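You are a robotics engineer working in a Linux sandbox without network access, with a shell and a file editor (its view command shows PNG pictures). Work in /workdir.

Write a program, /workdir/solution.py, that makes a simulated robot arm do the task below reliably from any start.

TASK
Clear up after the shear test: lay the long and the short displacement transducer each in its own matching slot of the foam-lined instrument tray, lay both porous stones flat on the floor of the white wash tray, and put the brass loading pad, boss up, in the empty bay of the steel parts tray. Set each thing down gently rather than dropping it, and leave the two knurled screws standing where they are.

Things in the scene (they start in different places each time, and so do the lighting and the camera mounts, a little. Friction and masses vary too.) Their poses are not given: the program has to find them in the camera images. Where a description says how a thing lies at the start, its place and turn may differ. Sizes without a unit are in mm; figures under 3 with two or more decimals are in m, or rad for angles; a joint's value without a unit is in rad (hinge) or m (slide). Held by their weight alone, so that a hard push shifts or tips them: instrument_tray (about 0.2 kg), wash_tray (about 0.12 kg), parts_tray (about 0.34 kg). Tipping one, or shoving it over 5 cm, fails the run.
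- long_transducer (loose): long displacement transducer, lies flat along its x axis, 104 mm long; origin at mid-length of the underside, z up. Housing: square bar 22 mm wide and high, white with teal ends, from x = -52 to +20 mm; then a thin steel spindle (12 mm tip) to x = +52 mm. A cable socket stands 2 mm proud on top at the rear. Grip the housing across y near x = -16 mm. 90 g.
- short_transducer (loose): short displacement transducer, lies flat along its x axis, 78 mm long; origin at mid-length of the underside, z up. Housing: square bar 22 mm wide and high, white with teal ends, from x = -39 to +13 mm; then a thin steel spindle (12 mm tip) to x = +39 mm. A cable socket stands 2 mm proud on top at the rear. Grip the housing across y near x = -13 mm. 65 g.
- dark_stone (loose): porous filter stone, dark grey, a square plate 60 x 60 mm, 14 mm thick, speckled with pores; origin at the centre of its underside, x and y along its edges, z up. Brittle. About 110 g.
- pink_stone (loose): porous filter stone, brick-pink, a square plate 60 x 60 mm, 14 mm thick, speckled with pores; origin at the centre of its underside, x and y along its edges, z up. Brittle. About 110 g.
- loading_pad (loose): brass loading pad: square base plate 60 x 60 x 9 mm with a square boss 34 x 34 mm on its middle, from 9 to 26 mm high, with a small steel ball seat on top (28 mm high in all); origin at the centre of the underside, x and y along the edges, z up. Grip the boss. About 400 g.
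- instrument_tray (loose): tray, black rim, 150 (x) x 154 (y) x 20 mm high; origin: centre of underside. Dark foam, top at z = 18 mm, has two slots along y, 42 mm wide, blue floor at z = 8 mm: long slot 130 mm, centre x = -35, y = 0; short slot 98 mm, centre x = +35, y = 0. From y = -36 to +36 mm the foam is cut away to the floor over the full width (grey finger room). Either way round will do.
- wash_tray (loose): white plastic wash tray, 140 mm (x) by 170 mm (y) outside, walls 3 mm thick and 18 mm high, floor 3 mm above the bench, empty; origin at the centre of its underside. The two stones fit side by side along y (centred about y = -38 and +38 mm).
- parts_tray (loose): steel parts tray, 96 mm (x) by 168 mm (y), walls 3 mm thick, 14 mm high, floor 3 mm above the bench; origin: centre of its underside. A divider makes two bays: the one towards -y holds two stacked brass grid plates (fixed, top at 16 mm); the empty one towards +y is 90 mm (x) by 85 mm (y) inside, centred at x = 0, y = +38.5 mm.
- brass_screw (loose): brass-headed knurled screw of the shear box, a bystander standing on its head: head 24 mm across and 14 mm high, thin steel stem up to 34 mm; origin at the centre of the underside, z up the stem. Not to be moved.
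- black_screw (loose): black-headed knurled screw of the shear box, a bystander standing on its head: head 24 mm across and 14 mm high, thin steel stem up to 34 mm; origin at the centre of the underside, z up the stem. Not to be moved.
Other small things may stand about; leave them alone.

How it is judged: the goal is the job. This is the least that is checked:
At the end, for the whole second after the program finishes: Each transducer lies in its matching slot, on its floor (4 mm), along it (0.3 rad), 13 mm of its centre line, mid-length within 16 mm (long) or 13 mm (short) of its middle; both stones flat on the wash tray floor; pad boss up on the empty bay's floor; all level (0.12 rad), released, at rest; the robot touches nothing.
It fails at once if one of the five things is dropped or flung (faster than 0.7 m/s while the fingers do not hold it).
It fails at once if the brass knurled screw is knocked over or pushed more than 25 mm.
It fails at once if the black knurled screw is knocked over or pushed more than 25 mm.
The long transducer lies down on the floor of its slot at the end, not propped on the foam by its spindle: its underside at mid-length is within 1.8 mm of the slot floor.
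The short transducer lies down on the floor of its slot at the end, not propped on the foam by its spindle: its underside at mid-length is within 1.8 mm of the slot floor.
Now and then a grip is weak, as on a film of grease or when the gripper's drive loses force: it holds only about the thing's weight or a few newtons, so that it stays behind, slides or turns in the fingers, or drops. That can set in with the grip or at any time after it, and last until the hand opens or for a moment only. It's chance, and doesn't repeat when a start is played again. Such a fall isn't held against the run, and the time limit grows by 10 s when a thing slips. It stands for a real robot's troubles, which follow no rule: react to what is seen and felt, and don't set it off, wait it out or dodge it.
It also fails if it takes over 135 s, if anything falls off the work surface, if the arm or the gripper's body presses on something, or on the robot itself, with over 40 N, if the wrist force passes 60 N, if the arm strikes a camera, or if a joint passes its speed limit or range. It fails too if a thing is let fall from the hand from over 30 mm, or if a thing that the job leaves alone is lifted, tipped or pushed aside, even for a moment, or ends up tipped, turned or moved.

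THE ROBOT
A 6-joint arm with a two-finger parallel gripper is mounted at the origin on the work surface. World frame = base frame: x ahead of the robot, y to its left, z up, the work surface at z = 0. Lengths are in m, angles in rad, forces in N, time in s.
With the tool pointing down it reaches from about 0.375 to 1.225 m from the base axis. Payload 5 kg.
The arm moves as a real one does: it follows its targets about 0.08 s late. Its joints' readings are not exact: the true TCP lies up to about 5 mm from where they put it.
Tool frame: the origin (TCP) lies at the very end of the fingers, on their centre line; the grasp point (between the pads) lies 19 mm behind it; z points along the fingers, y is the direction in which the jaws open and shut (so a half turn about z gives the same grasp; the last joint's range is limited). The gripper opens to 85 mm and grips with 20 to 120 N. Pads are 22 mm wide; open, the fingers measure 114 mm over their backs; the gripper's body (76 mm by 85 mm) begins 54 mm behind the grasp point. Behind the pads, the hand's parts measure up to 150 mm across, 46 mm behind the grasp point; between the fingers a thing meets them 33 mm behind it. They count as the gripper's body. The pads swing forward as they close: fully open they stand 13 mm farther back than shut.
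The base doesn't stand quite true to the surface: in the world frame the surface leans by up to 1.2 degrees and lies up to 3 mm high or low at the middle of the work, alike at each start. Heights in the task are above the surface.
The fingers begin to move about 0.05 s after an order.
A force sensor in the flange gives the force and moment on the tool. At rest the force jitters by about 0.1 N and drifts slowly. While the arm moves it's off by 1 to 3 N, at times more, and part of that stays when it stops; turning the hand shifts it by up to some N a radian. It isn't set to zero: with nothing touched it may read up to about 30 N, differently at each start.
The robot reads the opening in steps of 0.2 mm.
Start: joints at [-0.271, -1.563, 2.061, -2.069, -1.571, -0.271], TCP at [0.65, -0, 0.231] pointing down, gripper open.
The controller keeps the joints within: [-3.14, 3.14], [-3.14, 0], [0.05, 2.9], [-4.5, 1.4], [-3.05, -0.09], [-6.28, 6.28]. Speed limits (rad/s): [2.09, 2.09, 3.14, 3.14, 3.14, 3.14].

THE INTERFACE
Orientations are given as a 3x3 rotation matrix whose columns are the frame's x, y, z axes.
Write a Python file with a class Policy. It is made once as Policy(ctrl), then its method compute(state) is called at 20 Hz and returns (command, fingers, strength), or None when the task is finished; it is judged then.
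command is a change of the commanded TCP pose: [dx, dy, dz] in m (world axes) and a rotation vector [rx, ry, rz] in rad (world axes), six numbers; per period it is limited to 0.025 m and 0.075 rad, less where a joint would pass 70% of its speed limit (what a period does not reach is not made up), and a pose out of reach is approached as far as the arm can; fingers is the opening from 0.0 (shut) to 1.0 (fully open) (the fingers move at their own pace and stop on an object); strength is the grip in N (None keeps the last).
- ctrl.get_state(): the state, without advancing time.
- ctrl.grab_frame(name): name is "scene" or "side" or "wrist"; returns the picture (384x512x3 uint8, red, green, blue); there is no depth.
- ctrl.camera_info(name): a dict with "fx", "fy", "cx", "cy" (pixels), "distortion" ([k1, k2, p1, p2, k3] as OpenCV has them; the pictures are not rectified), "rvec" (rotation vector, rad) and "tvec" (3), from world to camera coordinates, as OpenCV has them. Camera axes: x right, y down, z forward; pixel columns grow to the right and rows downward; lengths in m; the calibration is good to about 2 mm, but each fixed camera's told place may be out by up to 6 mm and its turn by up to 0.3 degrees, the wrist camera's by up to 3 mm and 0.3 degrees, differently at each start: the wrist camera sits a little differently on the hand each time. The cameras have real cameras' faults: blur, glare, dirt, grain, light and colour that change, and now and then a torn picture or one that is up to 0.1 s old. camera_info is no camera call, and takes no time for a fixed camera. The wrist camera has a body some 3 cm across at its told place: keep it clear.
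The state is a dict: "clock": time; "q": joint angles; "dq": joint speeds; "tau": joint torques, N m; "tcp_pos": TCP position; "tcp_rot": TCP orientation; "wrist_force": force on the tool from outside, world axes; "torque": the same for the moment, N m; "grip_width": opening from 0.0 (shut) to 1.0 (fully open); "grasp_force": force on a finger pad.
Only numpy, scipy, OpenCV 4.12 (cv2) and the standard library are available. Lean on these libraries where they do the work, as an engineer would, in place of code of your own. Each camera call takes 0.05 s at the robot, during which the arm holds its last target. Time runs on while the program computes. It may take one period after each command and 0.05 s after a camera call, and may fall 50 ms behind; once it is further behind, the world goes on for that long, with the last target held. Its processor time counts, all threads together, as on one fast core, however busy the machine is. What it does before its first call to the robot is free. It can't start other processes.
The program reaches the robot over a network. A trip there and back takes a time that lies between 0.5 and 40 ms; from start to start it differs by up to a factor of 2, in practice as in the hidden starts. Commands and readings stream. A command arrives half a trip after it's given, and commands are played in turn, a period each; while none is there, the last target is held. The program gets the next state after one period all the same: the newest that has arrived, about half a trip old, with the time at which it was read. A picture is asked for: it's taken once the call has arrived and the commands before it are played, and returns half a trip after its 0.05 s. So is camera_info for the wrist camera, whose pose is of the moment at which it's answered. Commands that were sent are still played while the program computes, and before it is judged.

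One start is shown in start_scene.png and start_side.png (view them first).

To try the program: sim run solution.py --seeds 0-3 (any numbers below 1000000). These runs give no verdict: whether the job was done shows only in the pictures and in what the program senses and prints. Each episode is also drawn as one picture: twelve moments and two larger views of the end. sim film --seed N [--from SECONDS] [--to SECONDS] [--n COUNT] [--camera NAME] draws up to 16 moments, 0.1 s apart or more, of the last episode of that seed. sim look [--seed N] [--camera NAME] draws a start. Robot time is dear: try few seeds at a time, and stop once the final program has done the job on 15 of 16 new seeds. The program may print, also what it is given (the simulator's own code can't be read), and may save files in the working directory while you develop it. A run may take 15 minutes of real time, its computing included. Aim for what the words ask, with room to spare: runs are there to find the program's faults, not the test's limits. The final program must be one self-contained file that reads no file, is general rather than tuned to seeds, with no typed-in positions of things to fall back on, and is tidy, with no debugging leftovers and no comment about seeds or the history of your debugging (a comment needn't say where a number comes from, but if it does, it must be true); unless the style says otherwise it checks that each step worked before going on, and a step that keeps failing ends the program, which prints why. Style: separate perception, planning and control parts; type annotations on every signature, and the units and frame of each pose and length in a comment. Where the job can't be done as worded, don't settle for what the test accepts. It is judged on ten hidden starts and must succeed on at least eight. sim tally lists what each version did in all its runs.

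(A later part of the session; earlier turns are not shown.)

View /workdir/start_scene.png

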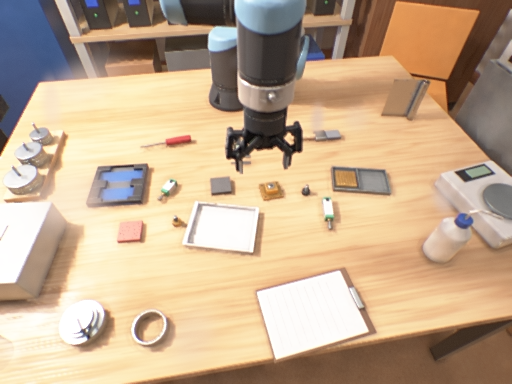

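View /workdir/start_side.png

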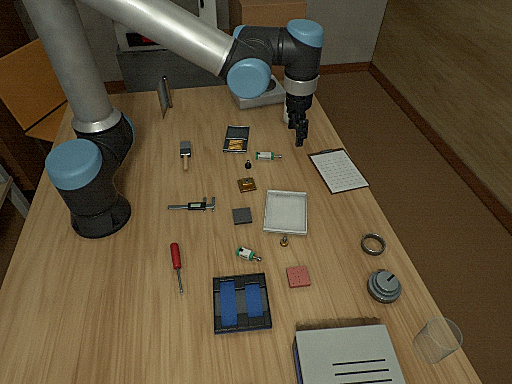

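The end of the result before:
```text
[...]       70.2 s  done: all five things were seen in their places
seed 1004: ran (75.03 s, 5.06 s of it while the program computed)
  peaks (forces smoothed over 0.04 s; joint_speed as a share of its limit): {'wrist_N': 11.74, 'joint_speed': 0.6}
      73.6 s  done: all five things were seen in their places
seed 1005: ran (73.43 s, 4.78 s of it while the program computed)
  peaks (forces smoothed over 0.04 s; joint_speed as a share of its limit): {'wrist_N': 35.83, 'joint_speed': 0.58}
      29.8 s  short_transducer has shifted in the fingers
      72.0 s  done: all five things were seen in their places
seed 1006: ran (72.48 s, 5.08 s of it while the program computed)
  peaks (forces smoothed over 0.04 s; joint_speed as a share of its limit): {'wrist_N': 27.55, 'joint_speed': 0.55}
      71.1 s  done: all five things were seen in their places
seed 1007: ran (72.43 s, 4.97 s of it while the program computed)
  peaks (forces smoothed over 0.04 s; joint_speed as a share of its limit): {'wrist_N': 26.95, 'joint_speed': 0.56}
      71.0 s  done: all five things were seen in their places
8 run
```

```bash
cd /workdir && sim run solution.py --seeds 1008-1015 > dev/f2.txt 2>&1; cat dev/f2.txt; ls -t pics | head -30
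```

```text
seed 1008: ran (73.17 s, 5.46 s of it while the program computed)
  peaks (forces smoothed over 0.04 s; joint_speed as a share of its limit): {'wrist_N': 18.14, 'joint_speed': 0.49}
  printed:
      23.3 s  short_transducer is in place
      35.7 s  pink_stone is in place
      48.8 s  long_transducer is in place
      59.9 s  loading_pad is in place
      71.5 s  dark_stone is in place
      71.5 s  done: all five things were seen in their places
seed 1009: ran (80.08 s, 5.42 s of it while the program computed)
  peaks (forces smoothed over 0.04 s; joint_speed as a share of its limit): {'wrist_N': 27.52, 'joint_speed': 0.56}
  printed:
      24.3 s  pink_stone is in place
      29.6 s  loading_pad slipped out of the fingers
      31.1 s  loading_pad is not in place
      42.6 s  loading_pad is in place
      54.2 s  long_transducer is in place
      65.8 s  dark_stone is in place
      73.5 s  short_transducer has shifted in the fingers
      78.7 s  short_transducer is in place
      78.7 s  done: all five things were seen in their places
seed 1010: ran (72.87 s, 5.32 s of it while the program computed)
  peaks (forces smoothed over 0.04 s; joint_speed as a share of its limit): {'wrist_N': 17.21, 'joint_speed': 0.51}
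  printed:
      24.4 s  pink_stone is in place
      35.7 s  long_transducer is in place
      47.9 s  dark_stone is in place
      60.3 s  short_transducer is in place
      71.5 s  loading_pad is in place
      71.5 s  done: all five things were seen in their places
seed 1011: ran (82.77 s, 5.16 s of it while the program computed)
  peaks (forces smoothed over 0.04 s; joint_speed as a share of its limit): {'wrist_N': 28.02, 'joint_speed': 0.46}
  printed:
      17.2 s  short_transducer is not held firmly: putting it back
      23.1 s  short_transducer is not in place
      33.6 s  short_transducer is in place
      45.3 s  pink_stone is in place
      56.2 s  loading_pad is in place
      67.5 s  dark_stone is in place
      81.4 s  long_transducer is in place
      81.4 s  done: all five things were seen in their places
seed 1012: ran (75.38 s, 4.95 s of it while the program computed)
  peaks (forces smoothed over 0.04 s; joint_speed as a share of its limit): {'wrist_N': 25.0, 'joint_speed': 0.46}
  printed:
      25.1 s  long_transducer is in place
      37.0 s  dark_stone is in place
      49.6 s  short_transducer is in place
      56.5 s  loading_pad has shifted in the fingers
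      61.5 s  loading_pad is in place
      74.0 s  pink_stone is in place
      74.0 s  done: all five things were seen in their places
seed 1013: ran (88.08 s, 5.14 s of it while the program computed)
  peaks (forces smoothed over 0.04 s; joint_speed as a share of its limit): {'wrist_N': 17.28, 'joint_speed': 0.57}
  printed:
      16.8 s  long_transducer slipped out of the fingers
      18.3 s  long_transducer is not in place
      29.3 s  long_transducer is in place
      41.5 s  dark_stone is in place
      52.9 s  pink_stone is in place
      64.4 s  loading_pad is in place
      70.1 s  short_transducer is not held firmly: putting it back
      76.0 s  short_transducer is not in place
      86.7 s  short_transducer is in place
      86.7 s  done: all five things were seen in their places
seed 1014: ran (73.5 s, 4.75 s of it while the program computed)
  peaks (forces smoothed over 0.04 s; joint_speed as a share of its limit): {'wrist_N': 22.56, 'joint_speed': 0.59}
  printed:
      24.6 s  loading_pad is in place
      36.0 s  dark_stone is in place
      47.7 s  long_transducer is in place
      59.4 s  short_transducer is in place
      72.1 s  pink_stone is in place
      72.1 s  done: all five things were seen in their places
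seed 1015: ran (81.29 s, 5.44 s of it while the program computed)
  peaks (forces smoothed over 0.04 s; joint_speed as a share of its limit): {'wrist_N': 30.33, 'joint_speed': 0.63}
  printed:
      24.4 s  long_transducer is in place
      37.2 s  pink_stone is in place
      49.9 s  short_transducer is in place
      62.0 s  dark_stone is in place
      68.0 s  loading_pad slipped out of the fingers
      69.5 s  loading_pad is not in place
      79.9 s  loading_pad is in place
      79.9 s  done: all five things were seen in their places
seed 1008 drawn, picture: /workdir/pics/film_52_1008.png
seed 1009 drawn, picture: /workdir/pics/film_52_1009.png
seed 1010 drawn, picture: /workdir/pics/film_52_1010.png
seed 1011 drawn, picture: /workdir/pics/film_52_1011.png
seed 1012 drawn, picture: /workdir/pics/film_52_1012.png
seed 1013 drawn, picture: /workdir/pics/film_52_1013.png
seed 1014 drawn, picture: /workdir/pics/film_52_1014.png
seed 1015 drawn, picture: /workdir/pics/film_52_1015.png
8 run
film_52_1015.png
film_52_1014.png
film_52_1013.png
film_52_1012.png
film_52_1011.png
film_52_1010.png
film_52_1009.png
film_52_1008.png
film_44_1007.png
film_44_1006.png
film_44_1005.png
film_44_1004.png
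film_44_1003.png
film_44_1002.png
film_44_1001.png
film_44_1000.png
film_36_302.png
film_36_301.png
film_36_28.png
film_36_18.png
part_0_18.png
film_32_301.png
film_32_300.png
film_32_24.png
film_32_18.png
film_28_203.png
film_28_202.png
film_28_201.png
film_28_200.png
film_24_106.png
```

View /workdir/pics/film_44_1000.png

```bash
cd /workdir && cat dev/f1.txt; python3 -c "
import cv2; print(cv2.imread('pics/film_44_1000.png').shape)"; sim film --help; sim tally | tail -30
```

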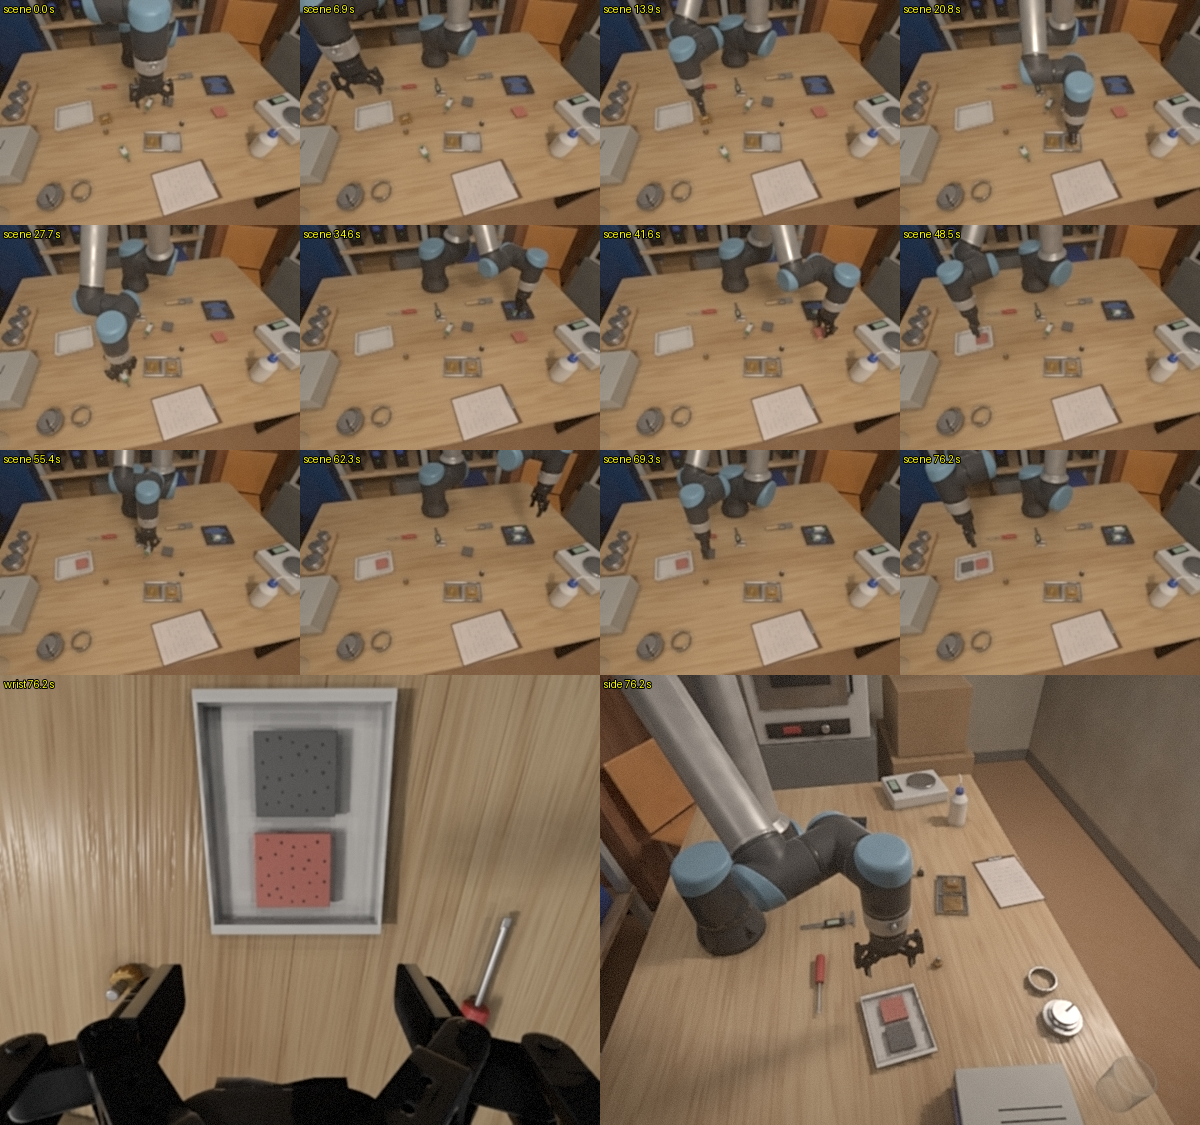

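```text
seed 1000: ran (76.17 s, 4.73 s of it while the program computed)
  peaks (forces smoothed over 0.04 s; joint_speed as a share of its limit): {'wrist_N': 19.61, 'joint_speed': 0.6}
  printed:
      23.1 s  loading_pad is in place
      36.5 s  short_transducer is in place
      49.4 s  pink_stone is in place
      62.1 s  long_transducer is in place
      74.8 s  dark_stone is in place
      74.8 s  done: all five things were seen in their places
seed 1001: ran (77.41 s, 4.88 s of it while the program computed)
  peaks (forces smoothed over 0.04 s; joint_speed as a share of its limit): {'wrist_N': 18.85, 'joint_speed': 0.62}
  printed:
      24.2 s  pink_stone is in place
      35.2 s  short_transducer is in place
      45.8 s  long_transducer is in place
      51.1 s  loading_pad slipped out of the fingers
      52.6 s  loading_pad is not in place
      63.3 s  loading_pad is in place
      76.0 s  dark_stone is in place
      76.0 s  done: all five things were seen in their places
seed 1002: ran (74.15 s, 5.12 s of it while the program computed)
  peaks (forces smoothed over 0.04 s; joint_speed as a share of its limit): {'wrist_N': 14.62, 'joint_speed': 0.61}
  printed:
      23.9 s  short_transducer is in place
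      37.0 s  dark_stone is in place
      49.0 s  pink_stone is in place
      61.5 s  long_transducer is in place
      72.8 s  loading_pad is in place
      72.8 s  done: all five things were seen in their places
seed 1003: ran (71.58 s, 4.7 s of it while the program computed)
  peaks (forces smoothed over 0.04 s; joint_speed as a share of its limit): {'wrist_N': 23.77, 'joint_speed': 0.69}
  printed:
      22.7 s  dark_stone is in place
      34.7 s  short_transducer is in place
      46.5 s  long_transducer is in place
      58.8 s  pink_stone is in place
      70.2 s  loading_pad is in place
      70.2 s  done: all five things were seen in their places
seed 1004: ran (75.03 s, 5.06 s of it while the program computed)
  peaks (forces smoothed over 0.04 s; joint_speed as a share of its limit): {'wrist_N': 11.74, 'joint_speed': 0.6}
  printed:
      22.9 s  pink_stone is in place
      35.6 s  loading_pad is in place
      49.6 s  dark_stone is in place
      61.9 s  short_transducer is in place
      73.6 s  long_transducer is in place
      73.6 s  done: all five things were seen in their places
seed 1005: ran (73.43 s, 4.78 s of it while the program computed)
  peaks (forces smoothed over 0.04 s; joint_speed as a share of its limit): {'wrist_N': 35.83, 'joint_speed': 0.58}
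  printed:
      22.3 s  pink_stone is in place
      29.8 s  short_transducer has shifted in the fingers
      34.7 s  short_transducer is in place
      47.0 s  loading_pad is in place
      59.6 s  dark_stone is in place
      72.0 s  long_transducer is in place
      72.0 s  done: all five things were seen in their places
seed 1006: ran (72.48 s, 5.08 s of it while the program computed)
  peaks (forces smoothed over 0.04 s; joint_speed as a share of its limit): {'wrist_N': 27.55, 'joint_speed': 0.55}
  printed:
      22.5 s  pink_stone is in place
      35.0 s  short_transducer is in place
      47.5 s  dark_stone is in place
      58.9 s  loading_pad is in place
      71.1 s  long_transducer is in place
      71.1 s  done: all five things were seen in their places
seed 1007: ran (72.43 s, 4.97 s of it while the program computed)
  peaks (forces smoothed over 0.04 s; joint_speed as a share of its limit): {'wrist_N': 26.95, 'joint_speed': 0.56}
  printed:
      24.8 s  short_transducer is in place
      35.9 s  long_transducer is in place
      48.3 s  loading_pad is in place
      59.1 s  pink_stone is in place
      71.0 s  dark_stone is in place
      71.0 s  done: all five things were seen in their places
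seed 1000 drawn, picture: /workdir/pics/film_44_1000.png
seed 1001 drawn, picture: /workdir/pics/film_44_1001.png
seed 1002 drawn, picture: /workdir/pics/film_44_1002.png
seed 1003 drawn, picture: /workdir/pics/film_44_1003.png
seed 1004 drawn, picture: /workdir/pics/film_44_1004.png
seed 1005 drawn, picture: /workdir/pics/film_44_1005.png
seed 1006 drawn, picture: /workdir/pics/film_44_1006.png
seed 1007 drawn, picture: /workdir/pics/film_44_1007.png
8 run
(1125, 1200, 3)
usage: sim film [-h] [--seed SEED] [--from START] [--to STOP] [--n N]
                [--camera CAMERA]

options:
  -h, --help       show this help message and exit
  --seed SEED
  --from START
  --to STOP
  --n N
  --camera CAMERA
version 1, dev/probe.py: 1 runs, on seeds 1; peak wrist force 0 N, highest fall 0 mm, largest shift of a thing to be left alone 0 mm
version 2, dev/collect.py: 6 runs, on seeds 1-6; peak wrist force 2 N, highest fall 0 mm, largest shift of a thing to be left alone 0 mm
version 3, dev/debug.py: 1 runs, on seeds 2; peak wrist force 25 N, highest fall 0 mm, largest shift of a thing to be left alone 0 mm
version 4, dev/debug.py: 4 runs, on seeds 0-3; peak wrist force 63 N, highest fall 0 mm, largest shift of a thing to be left alone 0 mm
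version 5, dev/debug.py: 4 runs, on seeds 23-26; peak wrist force 25 N, highest fall 3 mm, largest shift of a thing to be left alone 0 mm
version 6, dev/debug.py: 8 runs, on seeds 24,100-106; peak wrist force 34 N, highest fall 23 mm, largest shift of a thing to be left alone 0 mm
version 7, dev/mis.py: 4 runs, on seeds 200-203; peak wrist force 22 N, highest fall 1 mm, largest shift of a thing to be left alone 0 mm
version 8, dev/debug.py: 4 runs, on seeds 18,24,300-301; peak wrist force 28 N, highest fall 0 mm, largest shift of a thing to be left alone 0 mm
version 9, dev/debug.py: 4 runs, on seeds 18,28,301-302; peak wrist force 28 N, highest fall 0 mm, largest shift of a thing to be left alone 0 mm
version 10, solution.py as it stands: 16 runs, on seeds 1000-1015; peak wrist force 36 N, highest fall 0 mm, largest shift of a thing to be left alone 0 mm
```

```bash
cd /workdir && cat dev/ends.py; sim film --seed 1000 --from 62.1 --to 62.1 --n 1 --camera wrist
```

```text
from lib import *
import re
D.dbg=lambda *a:0
out=[]
for f in re.findall(r'data/r_\S+',open(sys.argv[1]).read()):
    R,V=load(f);S=Scene(V[:6]);row=[]
    for t in ('instrument_tray','wash_tray','parts_tray'):
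        p=S.poses[t];v=[v for v in V[6:] if .13<v.tool[2,3]<.17 and np.linalg.norm((v.tool@[.05,0,0,1])[:2]-p[:2,3])<.06][-1]
        g=np.arange(-110,110)*1e-3;P=np.dstack([*np.meshgrid(g,g),np.full((220,220),.016)])
        row.append(np.clip(sample(v.picture,v.project(transform(p,P)))-10,0,255).astype(np.uint8))
    out.append(np.hstack(row))
sheet(out,2 if len(out)<9 else 3)
picture: /workdir/pics/part_1_1000.png
```

```bash
cd /workdir && cat > dev/final.py <<'E'
import re,subprocess,cv2,numpy as np,sys
txt=open('dev/f1.txt').read()+open('dev/f2.txt').read()
runs={}
for b in re.split(r'(?m)^seed (?=\d+: ran)',txt)[1:]:
    s=int(b[:4]);T={n:float(t) for t,n in re.findall(r'([\d.]+) s  (\w+) is in place',b)}
    runs[s]=[max(T['long_transducer'],T['short_transducer']),max(T['dark_stone'],T['pink_stone']),T['loading_pad']]
def film(s,t,c):
    o=subprocess.run(['sim','film','--seed',str(s),'--from',str(t),'--to',str(t),'--n','1','--camera',c],capture_output=True,text=True).stdout
    return cv2.imread(o.split('picture: ')[1].strip())
for s,ts in runs.items():
    for k,t in enumerate(ts):
        cv2.imwrite(f'dev/fin_{s}_{k}.png',film(s,round(t-.2,1),'wrist'))
E
python3 dev/final.py; python3 - <<'E'
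import cv2,numpy as np
for g in range(4):
    rows=[np.hstack([cv2.resize(cv2.imread(f'dev/fin_{s}_{k}.png'),(480,360)) for k in range(3)]) for s in range(1000+4*g,1004+4*g)]
    cv2.imwrite(f'dev/fin_sheet{g}.png',np.vstack(rows))
E
```

View /workdir/dev/fin_sheet0.png

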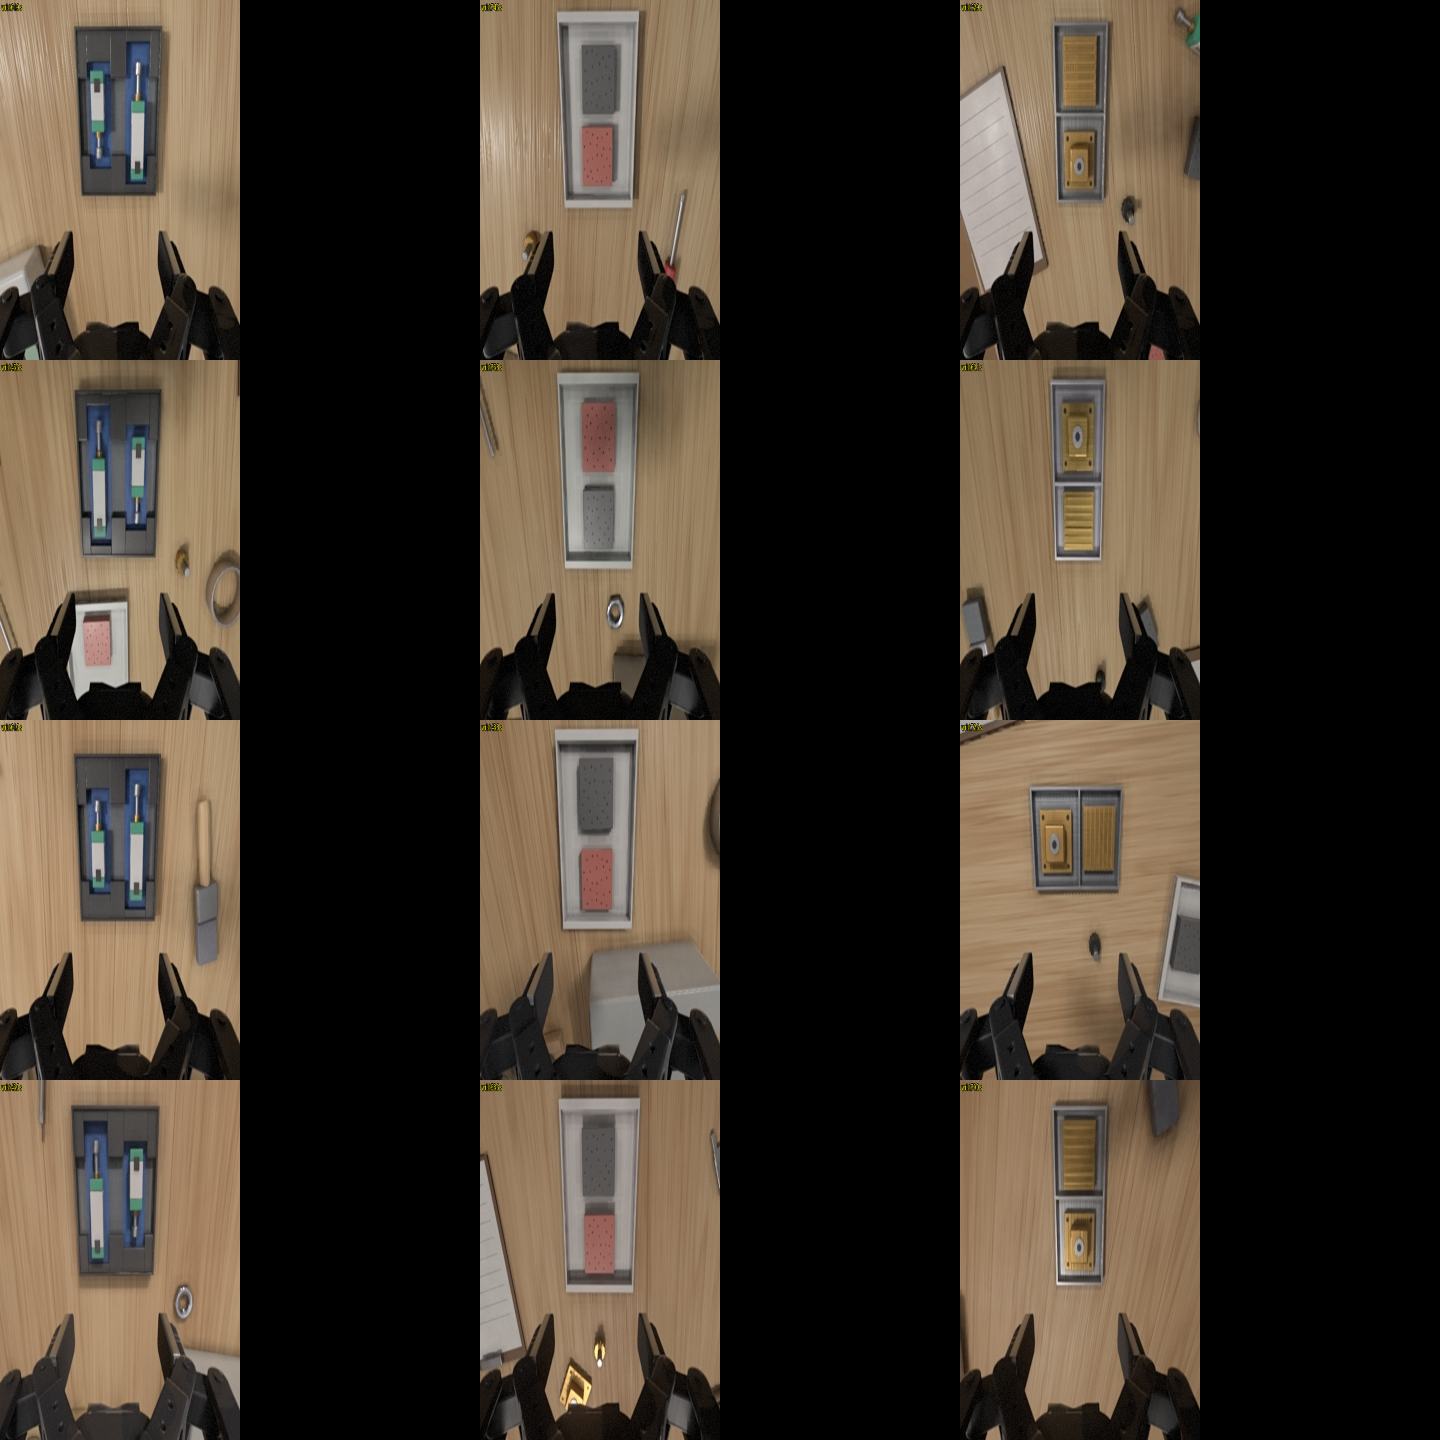

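```bash
cd /workdir && python3 - <<'E'
import cv2,numpy as np
def c(s,k):
    a=cv2.imread(f'dev/fin_{s}_{k}.png');h,w=a.shape[:2];w//=2
    return cv2.resize(a[:int(h*.65),int(w*.25):int(w*.78)],(270,250),interpolation=cv2.INTER_AREA)
rows=[np.hstack([c(s+d,k) for d in (0,1) for k in range(3)]) for s in range(1004,1016,2)]
cv2.imwrite('dev/fin_sheet1.png',np.vstack(rows))
E
```

View /workdir/dev/fin_sheet1.png

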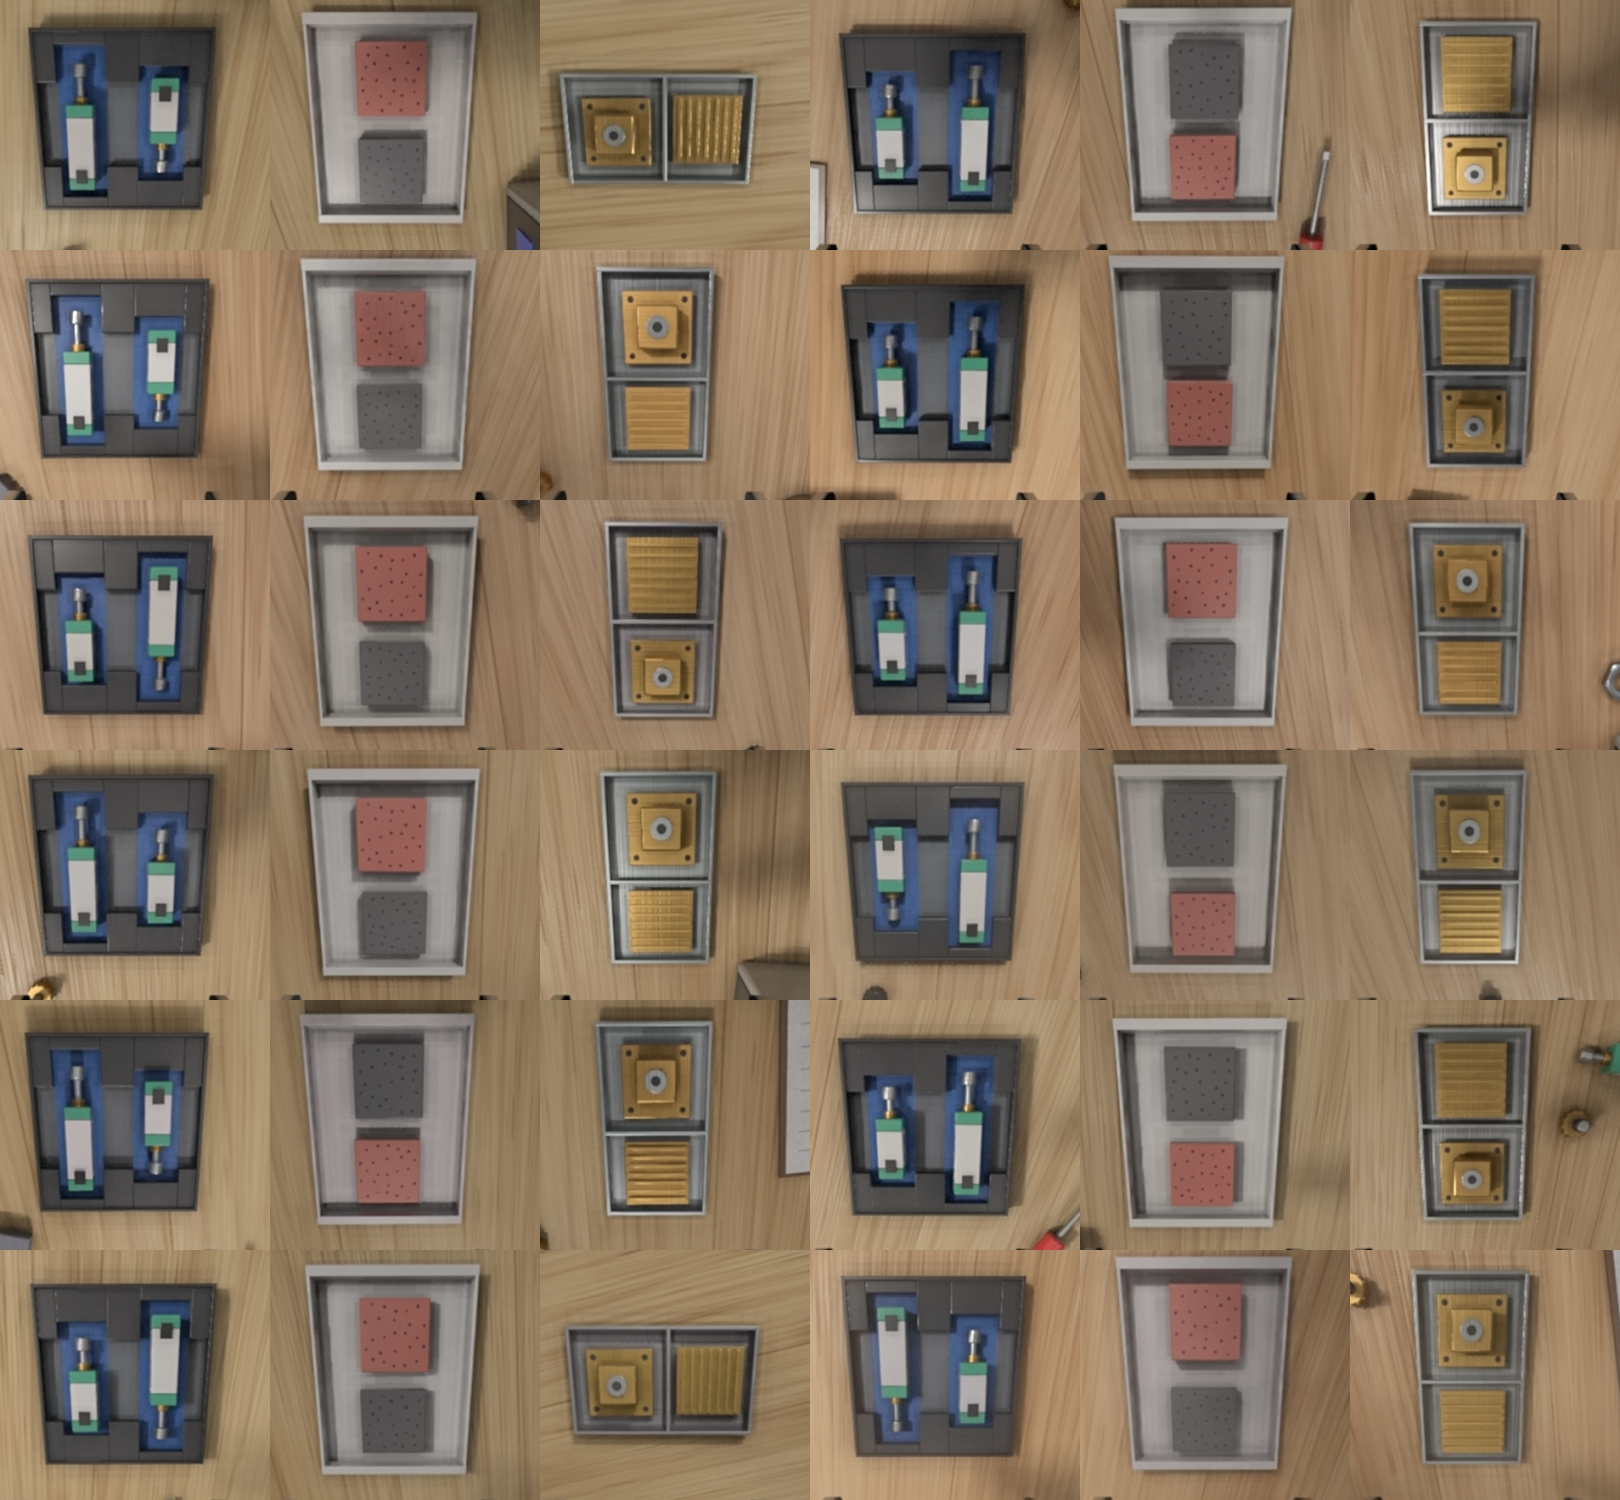

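```bash
cd /workdir && python3 - <<'E'
import cv2,numpy as np,glob
t=[]
for s in range(1000,1016):
    a=cv2.imread(glob.glob(f'pics/film_*_{s}.png')[0])
    t.append(cv2.resize(a[675:,600:],(460,345),interpolation=cv2.INTER_AREA))
cv2.imwrite('dev/fin_sheet2.png',np.vstack([np.hstack(t[i:i+4]) for i in range(0,16,4)]))
E
grep -nE "^(import|from) |open\(|seed|DBG|pickle" solution.py; sim tally | tail -1
```

View /workdir/dev/fin_sheet2.png

```text
9:from __future__ import annotations
11:import itertools
12:from dataclasses import dataclass, field, replace
13:from functools import cached_property
14:from typing import Any, Generator, Iterable, Optional, Sequence
16:import cv2
17:import numpy as np
18:from scipy.optimize import linprog
19:from scipy.spatial.transform import Rotation
1091:    def open(self, opening: float) -> Steps:
1293:            yield from arm.open(grasp.opening)
1325:        yield from arm.open(JOBS[name].width + 2 * RELEASE_GAP)
version 10, solution.py as it stands: 16 runs, on seeds 1000-1015; peak wrist force 36 N, highest fall 0 mm, largest shift of a thing to be left alone 0 mm
```

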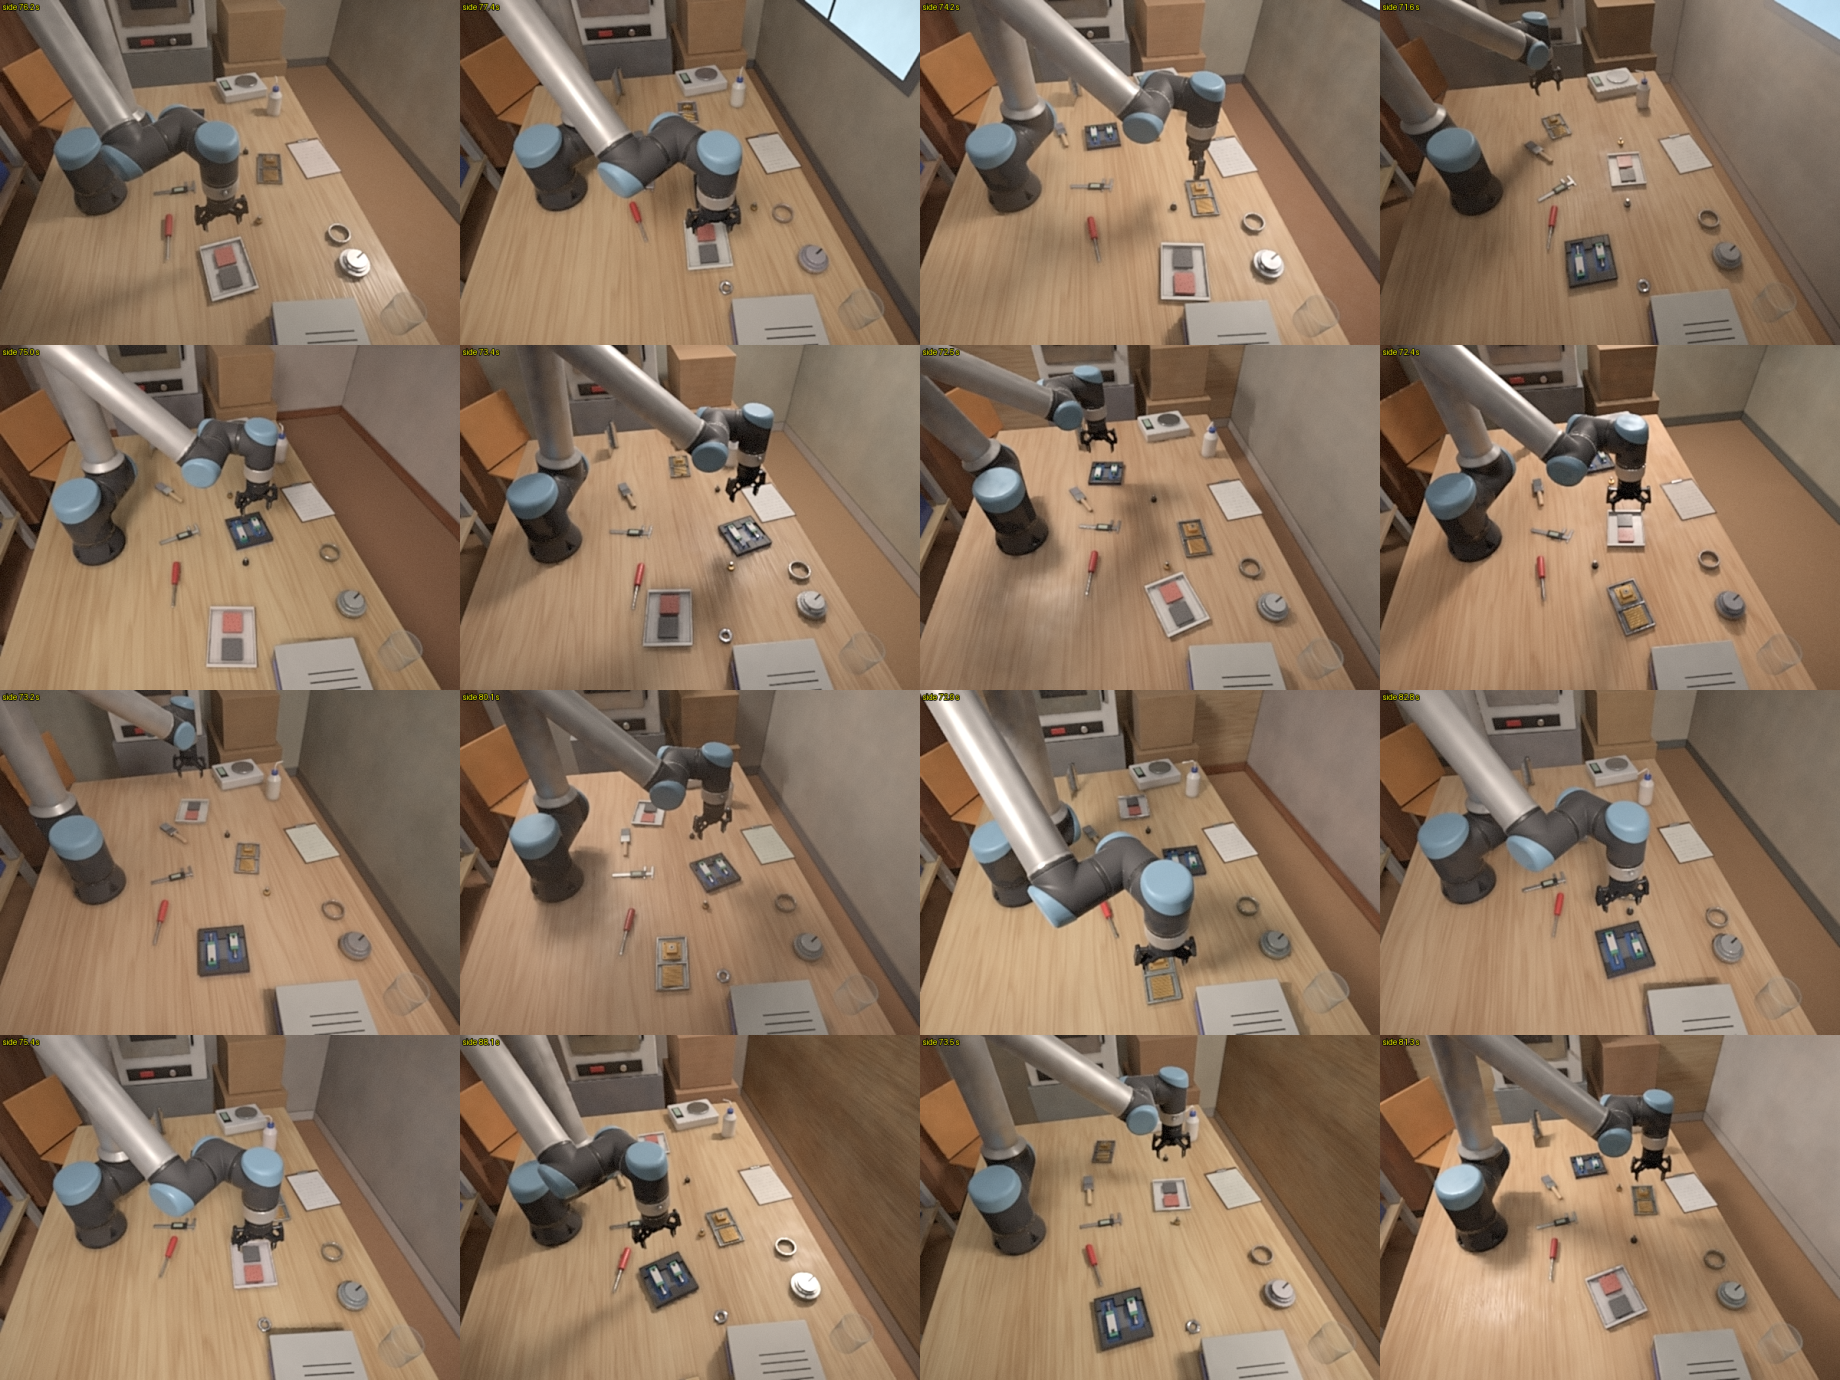

